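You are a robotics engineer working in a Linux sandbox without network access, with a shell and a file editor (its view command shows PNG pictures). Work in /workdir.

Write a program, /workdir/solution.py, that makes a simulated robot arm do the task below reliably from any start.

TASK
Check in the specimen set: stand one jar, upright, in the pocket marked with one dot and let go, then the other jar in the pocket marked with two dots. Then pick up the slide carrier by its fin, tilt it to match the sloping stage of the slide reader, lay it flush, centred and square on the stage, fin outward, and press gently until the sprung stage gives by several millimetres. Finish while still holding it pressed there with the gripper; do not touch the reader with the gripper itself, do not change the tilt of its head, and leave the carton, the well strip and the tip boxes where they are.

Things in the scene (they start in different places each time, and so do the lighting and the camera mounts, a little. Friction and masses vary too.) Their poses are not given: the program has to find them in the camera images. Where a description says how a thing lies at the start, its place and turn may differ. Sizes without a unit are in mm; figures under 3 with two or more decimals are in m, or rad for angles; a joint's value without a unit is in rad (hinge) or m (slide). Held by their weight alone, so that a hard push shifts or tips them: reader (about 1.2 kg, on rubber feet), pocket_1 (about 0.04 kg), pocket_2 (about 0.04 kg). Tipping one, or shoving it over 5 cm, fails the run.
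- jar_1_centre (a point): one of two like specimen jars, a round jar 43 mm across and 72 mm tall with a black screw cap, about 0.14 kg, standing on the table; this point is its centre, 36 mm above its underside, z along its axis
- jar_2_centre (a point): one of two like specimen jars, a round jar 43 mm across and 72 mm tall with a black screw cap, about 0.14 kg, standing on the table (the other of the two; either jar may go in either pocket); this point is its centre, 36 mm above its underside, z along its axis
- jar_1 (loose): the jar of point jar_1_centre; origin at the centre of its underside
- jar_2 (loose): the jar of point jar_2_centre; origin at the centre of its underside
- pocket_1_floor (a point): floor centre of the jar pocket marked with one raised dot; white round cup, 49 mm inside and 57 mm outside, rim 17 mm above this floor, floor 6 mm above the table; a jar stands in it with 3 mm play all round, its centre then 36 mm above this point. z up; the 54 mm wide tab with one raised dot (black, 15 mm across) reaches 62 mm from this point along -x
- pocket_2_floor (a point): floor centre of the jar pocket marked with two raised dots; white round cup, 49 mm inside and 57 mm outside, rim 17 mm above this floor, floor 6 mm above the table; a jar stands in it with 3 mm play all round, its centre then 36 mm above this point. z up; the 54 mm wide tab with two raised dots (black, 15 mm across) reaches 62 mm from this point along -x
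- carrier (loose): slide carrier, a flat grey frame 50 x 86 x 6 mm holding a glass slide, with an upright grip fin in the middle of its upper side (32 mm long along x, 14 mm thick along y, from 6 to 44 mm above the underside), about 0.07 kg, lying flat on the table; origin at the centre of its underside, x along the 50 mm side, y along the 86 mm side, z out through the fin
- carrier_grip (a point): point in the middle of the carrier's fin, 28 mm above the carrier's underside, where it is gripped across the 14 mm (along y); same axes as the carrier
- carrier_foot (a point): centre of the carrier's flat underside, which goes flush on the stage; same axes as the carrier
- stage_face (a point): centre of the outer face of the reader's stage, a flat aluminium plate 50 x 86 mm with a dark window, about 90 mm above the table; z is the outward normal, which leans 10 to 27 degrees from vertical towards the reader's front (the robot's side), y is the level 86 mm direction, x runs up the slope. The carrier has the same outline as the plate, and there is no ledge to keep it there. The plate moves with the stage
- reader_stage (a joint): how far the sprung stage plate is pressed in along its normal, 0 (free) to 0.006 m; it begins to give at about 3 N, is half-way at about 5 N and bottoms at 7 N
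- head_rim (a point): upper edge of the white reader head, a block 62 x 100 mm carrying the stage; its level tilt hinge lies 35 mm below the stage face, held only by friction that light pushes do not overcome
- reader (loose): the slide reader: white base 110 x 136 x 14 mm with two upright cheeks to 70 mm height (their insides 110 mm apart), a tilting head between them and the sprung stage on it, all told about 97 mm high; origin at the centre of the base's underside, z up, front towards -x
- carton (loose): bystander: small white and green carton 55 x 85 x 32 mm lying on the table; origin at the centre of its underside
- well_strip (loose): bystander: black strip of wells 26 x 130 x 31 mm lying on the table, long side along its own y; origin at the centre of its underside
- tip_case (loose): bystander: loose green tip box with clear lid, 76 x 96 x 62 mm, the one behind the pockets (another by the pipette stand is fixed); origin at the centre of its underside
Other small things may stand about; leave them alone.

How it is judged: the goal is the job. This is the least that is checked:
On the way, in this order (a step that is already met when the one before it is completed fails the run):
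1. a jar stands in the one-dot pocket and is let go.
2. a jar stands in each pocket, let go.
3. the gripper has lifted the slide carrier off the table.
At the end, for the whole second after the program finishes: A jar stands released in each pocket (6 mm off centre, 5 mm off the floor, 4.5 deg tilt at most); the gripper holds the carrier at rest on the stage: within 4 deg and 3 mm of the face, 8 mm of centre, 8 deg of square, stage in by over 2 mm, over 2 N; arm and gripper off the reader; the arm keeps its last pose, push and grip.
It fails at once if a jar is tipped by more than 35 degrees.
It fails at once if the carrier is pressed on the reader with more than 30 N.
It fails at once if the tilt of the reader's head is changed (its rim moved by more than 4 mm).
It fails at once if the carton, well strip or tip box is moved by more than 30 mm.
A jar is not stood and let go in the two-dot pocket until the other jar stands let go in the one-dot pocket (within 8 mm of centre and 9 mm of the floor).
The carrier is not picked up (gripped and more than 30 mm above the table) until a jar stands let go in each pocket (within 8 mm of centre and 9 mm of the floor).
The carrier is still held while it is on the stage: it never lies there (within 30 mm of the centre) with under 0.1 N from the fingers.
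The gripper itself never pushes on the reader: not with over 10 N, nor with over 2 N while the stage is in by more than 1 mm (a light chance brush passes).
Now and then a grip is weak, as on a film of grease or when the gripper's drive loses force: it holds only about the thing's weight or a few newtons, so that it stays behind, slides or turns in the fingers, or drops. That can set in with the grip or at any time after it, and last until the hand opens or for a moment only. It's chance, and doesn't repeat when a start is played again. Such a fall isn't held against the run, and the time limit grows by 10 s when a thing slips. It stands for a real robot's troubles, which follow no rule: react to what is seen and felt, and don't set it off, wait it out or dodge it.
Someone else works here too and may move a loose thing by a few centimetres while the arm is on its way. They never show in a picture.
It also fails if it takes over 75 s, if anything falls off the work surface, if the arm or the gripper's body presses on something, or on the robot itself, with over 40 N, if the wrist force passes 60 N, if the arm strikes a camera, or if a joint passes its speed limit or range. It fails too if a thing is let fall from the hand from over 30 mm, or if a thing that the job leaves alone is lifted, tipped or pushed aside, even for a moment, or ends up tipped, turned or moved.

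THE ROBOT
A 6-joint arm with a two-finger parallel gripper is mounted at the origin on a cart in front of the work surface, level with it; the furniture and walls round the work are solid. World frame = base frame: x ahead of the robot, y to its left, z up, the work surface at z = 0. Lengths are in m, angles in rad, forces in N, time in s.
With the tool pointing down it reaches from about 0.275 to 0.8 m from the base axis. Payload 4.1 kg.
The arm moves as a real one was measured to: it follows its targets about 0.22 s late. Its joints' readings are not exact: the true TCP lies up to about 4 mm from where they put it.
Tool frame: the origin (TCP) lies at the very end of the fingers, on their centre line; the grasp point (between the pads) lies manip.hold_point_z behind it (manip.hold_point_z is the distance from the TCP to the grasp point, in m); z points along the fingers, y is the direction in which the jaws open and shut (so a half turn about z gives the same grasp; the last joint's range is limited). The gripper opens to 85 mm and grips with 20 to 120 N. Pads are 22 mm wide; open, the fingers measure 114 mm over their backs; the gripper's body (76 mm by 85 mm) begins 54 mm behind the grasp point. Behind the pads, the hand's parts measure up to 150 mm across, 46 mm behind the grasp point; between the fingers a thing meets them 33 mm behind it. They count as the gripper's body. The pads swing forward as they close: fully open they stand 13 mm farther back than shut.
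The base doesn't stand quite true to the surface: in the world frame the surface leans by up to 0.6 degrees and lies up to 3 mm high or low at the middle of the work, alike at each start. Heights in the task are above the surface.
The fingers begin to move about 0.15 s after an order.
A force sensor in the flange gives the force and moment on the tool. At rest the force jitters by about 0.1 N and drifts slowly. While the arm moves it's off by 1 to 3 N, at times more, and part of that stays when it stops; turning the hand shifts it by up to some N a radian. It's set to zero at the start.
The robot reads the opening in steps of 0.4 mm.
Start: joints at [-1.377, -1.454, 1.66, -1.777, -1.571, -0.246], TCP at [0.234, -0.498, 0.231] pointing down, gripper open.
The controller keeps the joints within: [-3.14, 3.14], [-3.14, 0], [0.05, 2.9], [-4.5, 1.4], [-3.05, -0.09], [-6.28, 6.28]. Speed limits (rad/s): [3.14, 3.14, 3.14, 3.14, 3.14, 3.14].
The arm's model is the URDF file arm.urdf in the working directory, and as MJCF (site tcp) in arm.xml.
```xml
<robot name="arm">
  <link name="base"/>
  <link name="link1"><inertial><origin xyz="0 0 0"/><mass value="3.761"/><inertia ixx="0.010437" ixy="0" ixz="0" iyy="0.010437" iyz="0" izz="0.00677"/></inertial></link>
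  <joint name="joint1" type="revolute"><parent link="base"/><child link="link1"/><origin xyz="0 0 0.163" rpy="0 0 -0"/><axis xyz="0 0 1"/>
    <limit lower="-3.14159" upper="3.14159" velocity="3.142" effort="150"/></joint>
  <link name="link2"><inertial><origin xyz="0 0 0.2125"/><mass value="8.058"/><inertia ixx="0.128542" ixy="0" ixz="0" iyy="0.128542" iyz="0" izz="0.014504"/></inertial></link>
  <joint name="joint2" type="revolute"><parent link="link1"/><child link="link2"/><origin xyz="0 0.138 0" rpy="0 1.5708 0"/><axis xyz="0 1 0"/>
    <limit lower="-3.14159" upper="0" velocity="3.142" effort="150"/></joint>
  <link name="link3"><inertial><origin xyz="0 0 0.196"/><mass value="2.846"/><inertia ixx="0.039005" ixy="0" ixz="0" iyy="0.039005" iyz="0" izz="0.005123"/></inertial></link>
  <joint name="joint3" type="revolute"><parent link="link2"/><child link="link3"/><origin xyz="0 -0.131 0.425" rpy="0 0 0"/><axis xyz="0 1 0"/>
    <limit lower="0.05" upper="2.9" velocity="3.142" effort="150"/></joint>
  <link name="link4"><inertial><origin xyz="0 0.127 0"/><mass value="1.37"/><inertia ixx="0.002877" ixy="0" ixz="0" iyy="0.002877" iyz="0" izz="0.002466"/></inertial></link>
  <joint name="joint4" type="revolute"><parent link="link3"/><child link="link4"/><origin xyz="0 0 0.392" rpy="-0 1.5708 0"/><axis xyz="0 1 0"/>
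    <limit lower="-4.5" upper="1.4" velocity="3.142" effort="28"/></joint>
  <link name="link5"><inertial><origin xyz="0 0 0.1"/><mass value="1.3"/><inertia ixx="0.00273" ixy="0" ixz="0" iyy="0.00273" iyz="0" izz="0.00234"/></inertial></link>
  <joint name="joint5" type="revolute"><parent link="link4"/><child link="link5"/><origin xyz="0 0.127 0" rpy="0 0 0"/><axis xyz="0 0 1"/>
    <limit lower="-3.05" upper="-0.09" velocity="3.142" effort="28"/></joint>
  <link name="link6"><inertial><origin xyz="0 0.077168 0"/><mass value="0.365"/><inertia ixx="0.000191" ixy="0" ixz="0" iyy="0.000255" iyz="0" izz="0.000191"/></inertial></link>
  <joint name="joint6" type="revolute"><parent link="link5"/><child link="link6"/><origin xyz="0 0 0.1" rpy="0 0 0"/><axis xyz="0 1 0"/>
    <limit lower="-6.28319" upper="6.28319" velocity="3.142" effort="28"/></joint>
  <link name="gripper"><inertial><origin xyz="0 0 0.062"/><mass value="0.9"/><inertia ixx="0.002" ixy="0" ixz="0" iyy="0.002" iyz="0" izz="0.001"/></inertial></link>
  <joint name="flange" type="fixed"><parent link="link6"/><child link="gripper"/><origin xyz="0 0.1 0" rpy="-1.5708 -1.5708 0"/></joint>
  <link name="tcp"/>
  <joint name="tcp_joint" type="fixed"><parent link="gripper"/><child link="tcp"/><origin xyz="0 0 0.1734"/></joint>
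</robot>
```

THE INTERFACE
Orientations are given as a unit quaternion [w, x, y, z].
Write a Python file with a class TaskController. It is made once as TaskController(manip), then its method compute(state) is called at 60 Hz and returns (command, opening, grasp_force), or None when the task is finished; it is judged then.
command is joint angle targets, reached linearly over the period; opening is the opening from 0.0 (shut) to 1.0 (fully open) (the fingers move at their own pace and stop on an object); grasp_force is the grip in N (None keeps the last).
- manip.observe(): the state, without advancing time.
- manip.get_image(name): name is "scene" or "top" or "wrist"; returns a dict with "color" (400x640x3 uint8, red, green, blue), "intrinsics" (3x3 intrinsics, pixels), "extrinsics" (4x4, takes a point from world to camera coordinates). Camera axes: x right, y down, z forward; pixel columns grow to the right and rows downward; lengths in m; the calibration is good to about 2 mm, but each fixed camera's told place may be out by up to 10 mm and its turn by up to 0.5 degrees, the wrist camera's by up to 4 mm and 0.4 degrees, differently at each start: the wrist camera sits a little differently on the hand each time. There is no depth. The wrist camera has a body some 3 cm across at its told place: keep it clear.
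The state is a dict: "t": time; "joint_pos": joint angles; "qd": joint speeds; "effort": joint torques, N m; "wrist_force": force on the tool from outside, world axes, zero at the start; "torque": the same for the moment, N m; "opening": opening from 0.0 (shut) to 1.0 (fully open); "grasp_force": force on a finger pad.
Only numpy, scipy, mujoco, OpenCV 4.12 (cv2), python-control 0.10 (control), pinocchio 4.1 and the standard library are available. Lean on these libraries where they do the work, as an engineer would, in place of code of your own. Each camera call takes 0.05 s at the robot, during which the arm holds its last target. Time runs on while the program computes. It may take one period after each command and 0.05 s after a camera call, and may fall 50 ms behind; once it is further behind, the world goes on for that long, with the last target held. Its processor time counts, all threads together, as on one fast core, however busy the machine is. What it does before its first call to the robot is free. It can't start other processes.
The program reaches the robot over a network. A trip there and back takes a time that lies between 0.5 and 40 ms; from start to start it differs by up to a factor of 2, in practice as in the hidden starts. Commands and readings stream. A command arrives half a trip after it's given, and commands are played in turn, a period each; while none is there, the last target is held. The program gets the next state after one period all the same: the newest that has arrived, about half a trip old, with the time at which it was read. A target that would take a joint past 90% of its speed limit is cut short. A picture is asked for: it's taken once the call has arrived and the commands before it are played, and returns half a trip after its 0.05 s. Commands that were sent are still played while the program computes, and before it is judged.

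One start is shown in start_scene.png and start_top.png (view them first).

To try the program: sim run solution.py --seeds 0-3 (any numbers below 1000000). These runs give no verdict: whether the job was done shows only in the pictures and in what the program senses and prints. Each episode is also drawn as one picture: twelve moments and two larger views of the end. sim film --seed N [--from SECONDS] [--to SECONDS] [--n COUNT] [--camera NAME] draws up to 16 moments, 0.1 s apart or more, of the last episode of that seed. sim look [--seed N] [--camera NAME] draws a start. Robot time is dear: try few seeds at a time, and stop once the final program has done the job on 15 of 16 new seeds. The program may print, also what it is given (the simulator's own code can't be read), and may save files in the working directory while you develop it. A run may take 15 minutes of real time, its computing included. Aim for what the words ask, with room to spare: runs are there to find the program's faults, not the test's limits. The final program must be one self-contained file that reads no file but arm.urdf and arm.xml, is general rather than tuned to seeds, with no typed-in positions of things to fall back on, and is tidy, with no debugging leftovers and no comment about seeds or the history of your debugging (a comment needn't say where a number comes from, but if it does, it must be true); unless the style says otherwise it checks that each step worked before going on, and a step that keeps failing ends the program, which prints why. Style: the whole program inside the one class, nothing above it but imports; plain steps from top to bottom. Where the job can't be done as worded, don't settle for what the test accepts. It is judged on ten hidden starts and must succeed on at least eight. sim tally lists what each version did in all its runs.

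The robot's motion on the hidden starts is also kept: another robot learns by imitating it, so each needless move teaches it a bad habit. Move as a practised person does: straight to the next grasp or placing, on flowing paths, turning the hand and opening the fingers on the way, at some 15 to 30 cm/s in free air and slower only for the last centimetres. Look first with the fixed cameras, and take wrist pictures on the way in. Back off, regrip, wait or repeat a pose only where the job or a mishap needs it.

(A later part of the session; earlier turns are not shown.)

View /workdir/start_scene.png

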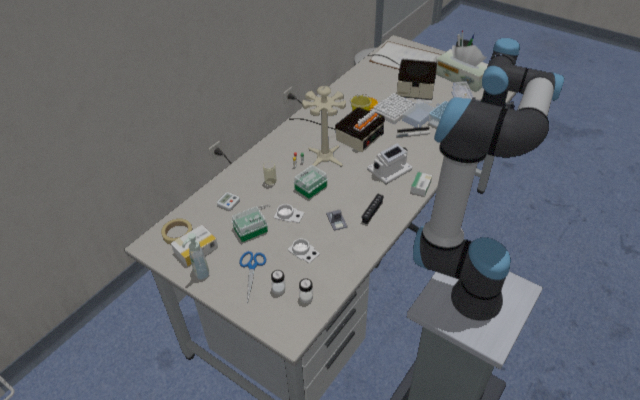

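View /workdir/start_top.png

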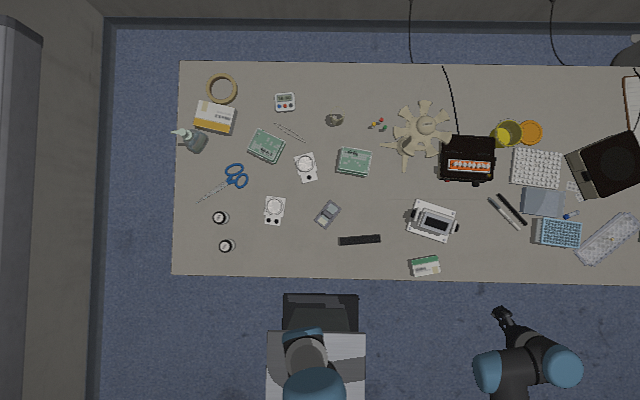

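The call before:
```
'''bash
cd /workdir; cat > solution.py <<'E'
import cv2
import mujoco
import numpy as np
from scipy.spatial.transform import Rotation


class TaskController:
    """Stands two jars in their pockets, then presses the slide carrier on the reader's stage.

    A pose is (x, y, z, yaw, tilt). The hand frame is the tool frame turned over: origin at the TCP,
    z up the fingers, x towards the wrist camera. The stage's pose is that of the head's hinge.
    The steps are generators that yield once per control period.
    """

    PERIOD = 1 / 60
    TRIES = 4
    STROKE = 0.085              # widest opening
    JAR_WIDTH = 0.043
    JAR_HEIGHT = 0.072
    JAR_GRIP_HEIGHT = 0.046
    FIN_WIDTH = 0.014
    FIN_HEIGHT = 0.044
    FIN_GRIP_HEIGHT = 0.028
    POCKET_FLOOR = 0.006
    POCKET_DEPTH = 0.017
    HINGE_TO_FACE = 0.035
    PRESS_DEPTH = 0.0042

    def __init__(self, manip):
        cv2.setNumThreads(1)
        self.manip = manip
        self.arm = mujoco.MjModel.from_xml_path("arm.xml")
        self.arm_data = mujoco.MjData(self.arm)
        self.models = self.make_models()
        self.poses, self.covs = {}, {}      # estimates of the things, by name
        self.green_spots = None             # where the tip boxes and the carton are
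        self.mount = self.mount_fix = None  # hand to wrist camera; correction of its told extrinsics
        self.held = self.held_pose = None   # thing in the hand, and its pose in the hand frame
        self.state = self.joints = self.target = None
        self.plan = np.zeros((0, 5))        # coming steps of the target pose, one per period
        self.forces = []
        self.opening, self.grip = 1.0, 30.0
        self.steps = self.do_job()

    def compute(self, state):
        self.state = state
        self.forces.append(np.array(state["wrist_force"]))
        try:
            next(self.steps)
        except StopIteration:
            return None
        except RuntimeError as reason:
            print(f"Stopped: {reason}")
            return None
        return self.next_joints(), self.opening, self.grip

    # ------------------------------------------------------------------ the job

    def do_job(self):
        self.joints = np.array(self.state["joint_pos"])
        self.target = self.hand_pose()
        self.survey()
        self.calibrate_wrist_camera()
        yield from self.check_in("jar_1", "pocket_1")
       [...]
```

View /workdir/dev/a.png

View /workdir/dev/b.png

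```text
seed 0: ran (35.24 s, 0.59 s of it while the program computed)
  peaks (forces smoothed over 0.04 s; joint_speed as a share of its limit): {'wrist_N': 32.51, 'joint_speed': 0.25}
  printed:
     3.49 #4 jar_1    True [471.7 280.4   1.4  29.6  -0. ] d 12.1 0.29/0.98 0.86/0.80 0.59/1.00 8ms
     3.99 #5 jar_1    True [471.8 275.1   2.3  29.6  -0. ] d 5.3 0.24/1.00 0.90/1.00 0.20/1.00 8ms
     4.27 #6 jar_1    True [472.  274.4   2.8  29.6  -0. ] d 0.7 0.90/1.00 0.90/1.00 0.16/1.00 4ms
     5.58 #7   held True [ -0.2   0.  -27.5   0.   -0. ] [  0.4   0.7 -25.    0.   -0.1] 0.80/0.77 gap 40.8 F 30
     6.63 #8   held True [  0.4   0.7 -25.    0.   -0.1] [  0.9   0.7 -24.2   0.   -0.2] 0.82/0.77 gap 40.8 F 30
     6.63 #8 pocket_1 True [631.   48.5   3.8  12.7  -0. ] d 8.4 0.38/1.00 0.76/1.00 0.44/0.97 19ms
     7.20 #9   held True [  0.9   0.7 -24.2   0.   -0.2] [  1.    0.6 -24.    0.   -0.2] 0.83/0.77 gap 40.8 F 30
     7.20 #9 pocket_1 True [630.   49.    4.2  12.6  -0. ] d 1.1 0.95/0.34 0.93/0.35 0.21/0.67 20ms
     7.65 #10   held True [  1.    0.6 -24.    0.   -0.2] [  1.    0.7 -24.    0.   -0.3] 0.83/0.77 gap 40.8 F 30
     7.65 #10 pocket_1 True [630.1  49.1   4.7  12.5  -0. ] d 0.1 0.86/0.37 0.89/0.37 0.28/0.60 19ms
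     8.41 touch [629.4  48.   35.1  29.6   0.2] foot z 11.1
     8.64 #11 jar_1    True [629.7  48.5  10.6  12.5  -0. ] d 0.7 0.86/0.91 0.86/0.91 0.22/1.00 6ms
    10.01 #12 jar_2    True [526.3 334.9  -2.6  29.6   0. ] d 29.4 0.24/0.74 0.60/1.00 0.80/0.55 4ms
    10.50 #13 jar_2    True [521.2 352.8  -3.   29.6   0. ] d 18.7 0.18/1.00 0.83/0.67 0.59/1.00 4ms
    10.78 #14 jar_2    True [489.  354.7  -0.7  29.6  -0. ] d 32.3 0.31/1.00 0.88/0.96 0.48/1.00 8ms
    10.78 #15 jar_2    True [490.1 354.5   1.1  29.6  -0. ] d 1.1 0.87/0.99 0.87/0.99 0.55/1.00 7ms
    11.72 #16 jar_2    True [492.2 354.3   1.6  29.6   0. ] d 2.1 0.88/1.00 0.89/1.00 0.43/1.00 4ms
    12.01 #17 jar_2    True [492.6 354.3   2.1  29.6   0. ] d 0.4 0.88/1.00 0.88/1.00 0.32/1.00 4ms
    13.32 #18   held True [ -0.2   0.  -27.6   0.   -0. ] [ -0.1   0.9 -24.9   0.   -0.1] 0.87/0.76 gap 40.8 F 31
    14.03 #19   held True [ -0.1   0.9 -24.9   0.   -0.1] [  0.1   0.9 -24.7   0.   -0.1] 0.88/0.76 gap 40.8 F 31
    14.03 #19 pocket_2 True [512.4 155.9  -0.   -1.1   0. ] d 11.4 0.10/0.33 0.82/0.28 0.18/0.92 19ms
    14.59 #20   held True [  0.1   0.9 -24.7   0.   -0.1] [  0.2   0.9 -24.6   0.   -0.1] 0.85/0.76 gap 40.8 F 31
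    14.59 #20 pocket_2 True [512.9 158.    5.2  -1.1   0. ] d 2.2 0.83/0.30 0.84/0.29 0.14/0.92 19ms
    15.04 #21   held True [  0.2   0.9 -24.6   0.   -0.1] [  0.2   0.9 -24.6   0.   -0.1] 0.88/0.76 gap 40.8 F 31
    15.04 #21 pocket_2 True [513.  158.2   5.9  -1.4   0. ] d 0.3 0.88/0.34 0.90/0.34 0.12/0.84 19ms
    15.98 touch [513.2 157.4  34.2  29.6   0.1] foot z 9.6
    16.22 #22 jar_2    True [513.6 158.8  10.1  -1.4   0. ] d 0.8 0.87/0.90 0.87/0.90 0.19/1.00 6ms
    16.98 #23 carrier  True [436.9  36.8   0.3  31.1  -0. ] d 1.4 0.70/0.21 0.17/0.65 0.80/0.21 15ms
    17.49 #24 carrier  True [432.6  34.6   5.1  31.9  -0. ] d 4.8 0.52/0.95 0.82/0.93 0.37/0.93 19ms
    17.84 #25 carrier  True [432.7  34.6   5.4  31.9  -0. ] d 0.1 0.73/0.94 0.74/0.94 0.34/0.94 19ms
    19.07 #26   held True [-0.1  0.  -9.4  0.  -0. ] [ 0.8  0.3 -9.4  0.1 -0. ] 0.76/0.59 gap 13.6 F 39
    20.35 #27   held True [ 0.8  0.3 -9.4  0.1 -0. ] [ 0.8  0.3 -9.6  0.2 -0. ] 0.71/0.59 gap 13.6 F 39
    20.35 #27 stage    True [ 485.8 -286.2   59.8   13.2   14.2] d 6.3 0.40/1.00 1.00/1.00 0.71/1.00 15ms
    20.95 #28   held True [ 0.8  0.3 -9.6  0.2 -0. ] [ 0.8  0.3 -9.6  0.2 -0. ] 0.58/0.59 gap 13.6 F 39
    20.95 #28 stage    True [ 485.4 -284.9   60.4   13.2   14.4] d 1.4 1.00/0.49 1.00/0.49 0.71/0.65 15ms
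    21.38 #29   held True [ 0.8  0.3 -9.6  0.2 -0. ] [ 0.9  0.3 -9.6  0.2 -0. ] 0.57/0.59 gap 13.6 F 39
    21.38 #29 stage    True [ 503.8 -265.8   60.4   13.3   14.4] d 26.5 1.00/0.44 1.00/0.44 0.59/1.00 19ms
    21.38 #30   held True [ 0.9  0.3 -9.6  0.2 -0. ] [ 0.9  0.3 -9.6  0.2  0. ] 0.57/0.59 gap 13.6 F 39
    21.38 #30 stage    True [ 504.1 -266.1   60.3   13.2   14.4] d 0.3 0.64/0.64 1.00/0.41 0.79/0.54 15ms
    22.27 #31   held True [ 0.9  0.3 -9.6  0.2  0. ] [ 0.8  0.3 -9.6  0.2  0. ] 0.76/0.59 gap 13.6 F 39
    22.27 #31 stage    True [ 505.1 -264.6   60.    13.3   14.4] d 1.9 0.75/0.51 0.79/0.62 0.38/1.00 15ms
    22.71 #32   held True [ 0.8  0.3 -9.6  0.2  0. ] [ 0.7  0.4 -9.7  0.2  0. ] 0.72/0.59 gap 13.6 F 39
    22.71 #32 stage    True [ 511.9 -283.7   60.    13.5   14.4] d 20.4 0.34/0.41 0.68/0.53 0.70/0.42 11ms
    22.71 #33   held True [ 0.7  0.4 -9.7  0.2  0. ] [ 0.7  0.4 -9.7  0.3  0. ] 0.68/0.59 gap 13.6 F 39
    22.71 #33 stage    True [ 512.2 -283.7   60.    13.5   14.4] d 0.4 0.57/0.54 0.79/0.42 0.65/0.40 15ms
    23.60 #34   held True [ 0.7  0.4 -9.7  0.3  0. ] [ 0.9  0.3 -9.6  0.2  0. ] 0.75/0.59 gap 13.6 F 39
    23.60 #34 stage    True [ 511.2 -283.8   59.9   13.4   14.4] d 1.1 0.72/0.46 0.67/0.27 0.83/0.46 15ms
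    24.02 #35   held True [ 0.9  0.3 -9.6  0.2  0. ] [ 0.8  0.4 -9.6  0.3  0. ] 0.69/0.59 gap 13.6 F 39
    24.02 #35 stage    True [ 512.  -283.7   59.9   13.4   14.4] d 0.9 0.72/0.41 0.51/0.58 0.75/0.41 15ms
    The stage did not give as it should; laying the carrier again.
    30.27 #36   held True [ 0.8  0.4 -9.6  0.3  0. ] [ 0.7  0.4 -9.7  0.3  0. ] 0.73/0.59 gap 13.6 F 40
    30.27 #36 stage    True [ 517.8 -302.1   59.9   13.4   14.4] d 19.3 0.50/0.08 0.61/0.53 0.42/0.24 15ms
    31.11 #37   held True [ 0.7  0.4 -9.7  0.3  0. ] [ 0.7  0.5 -9.7  0.3  0. ] 0.66/0.59 gap 13.6 F 40
    31.11 #37 stage    True [ 515.9 -302.4   59.9   13.2   14.4] d 1.9 0.79/0.44 0.59/0.56 0.68/0.44 15ms
    31.54 #38   held True [ 0.7  0.5 -9.7  0.3  0. ] [ 0.6  0.4 -9.8  0.3  0. ] 0.73/0.59 gap 13.6 F 40
    31.54 #38 stage    True [ 516.5 -302.2   59.8   13.1   14.4] d 0.6 0.81/0.41 0.71/0.54 0.58/0.55 15ms
    Done: the jars are in their pockets and the carrier is pressed on the stage.
    END 33.76 [ 505.4 -305.7  103.4   12.9   14.4]
    33.76 #41   held True [ 0.6  0.4 -9.8  0.3  0. ] [ 0.6  0.5 -9.7  0.3  0. ] 0.66/0.59 gap 13.6 F 41
seed 0 drawn, picture: /workdir/pics/film_16_0.png
1 run
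```

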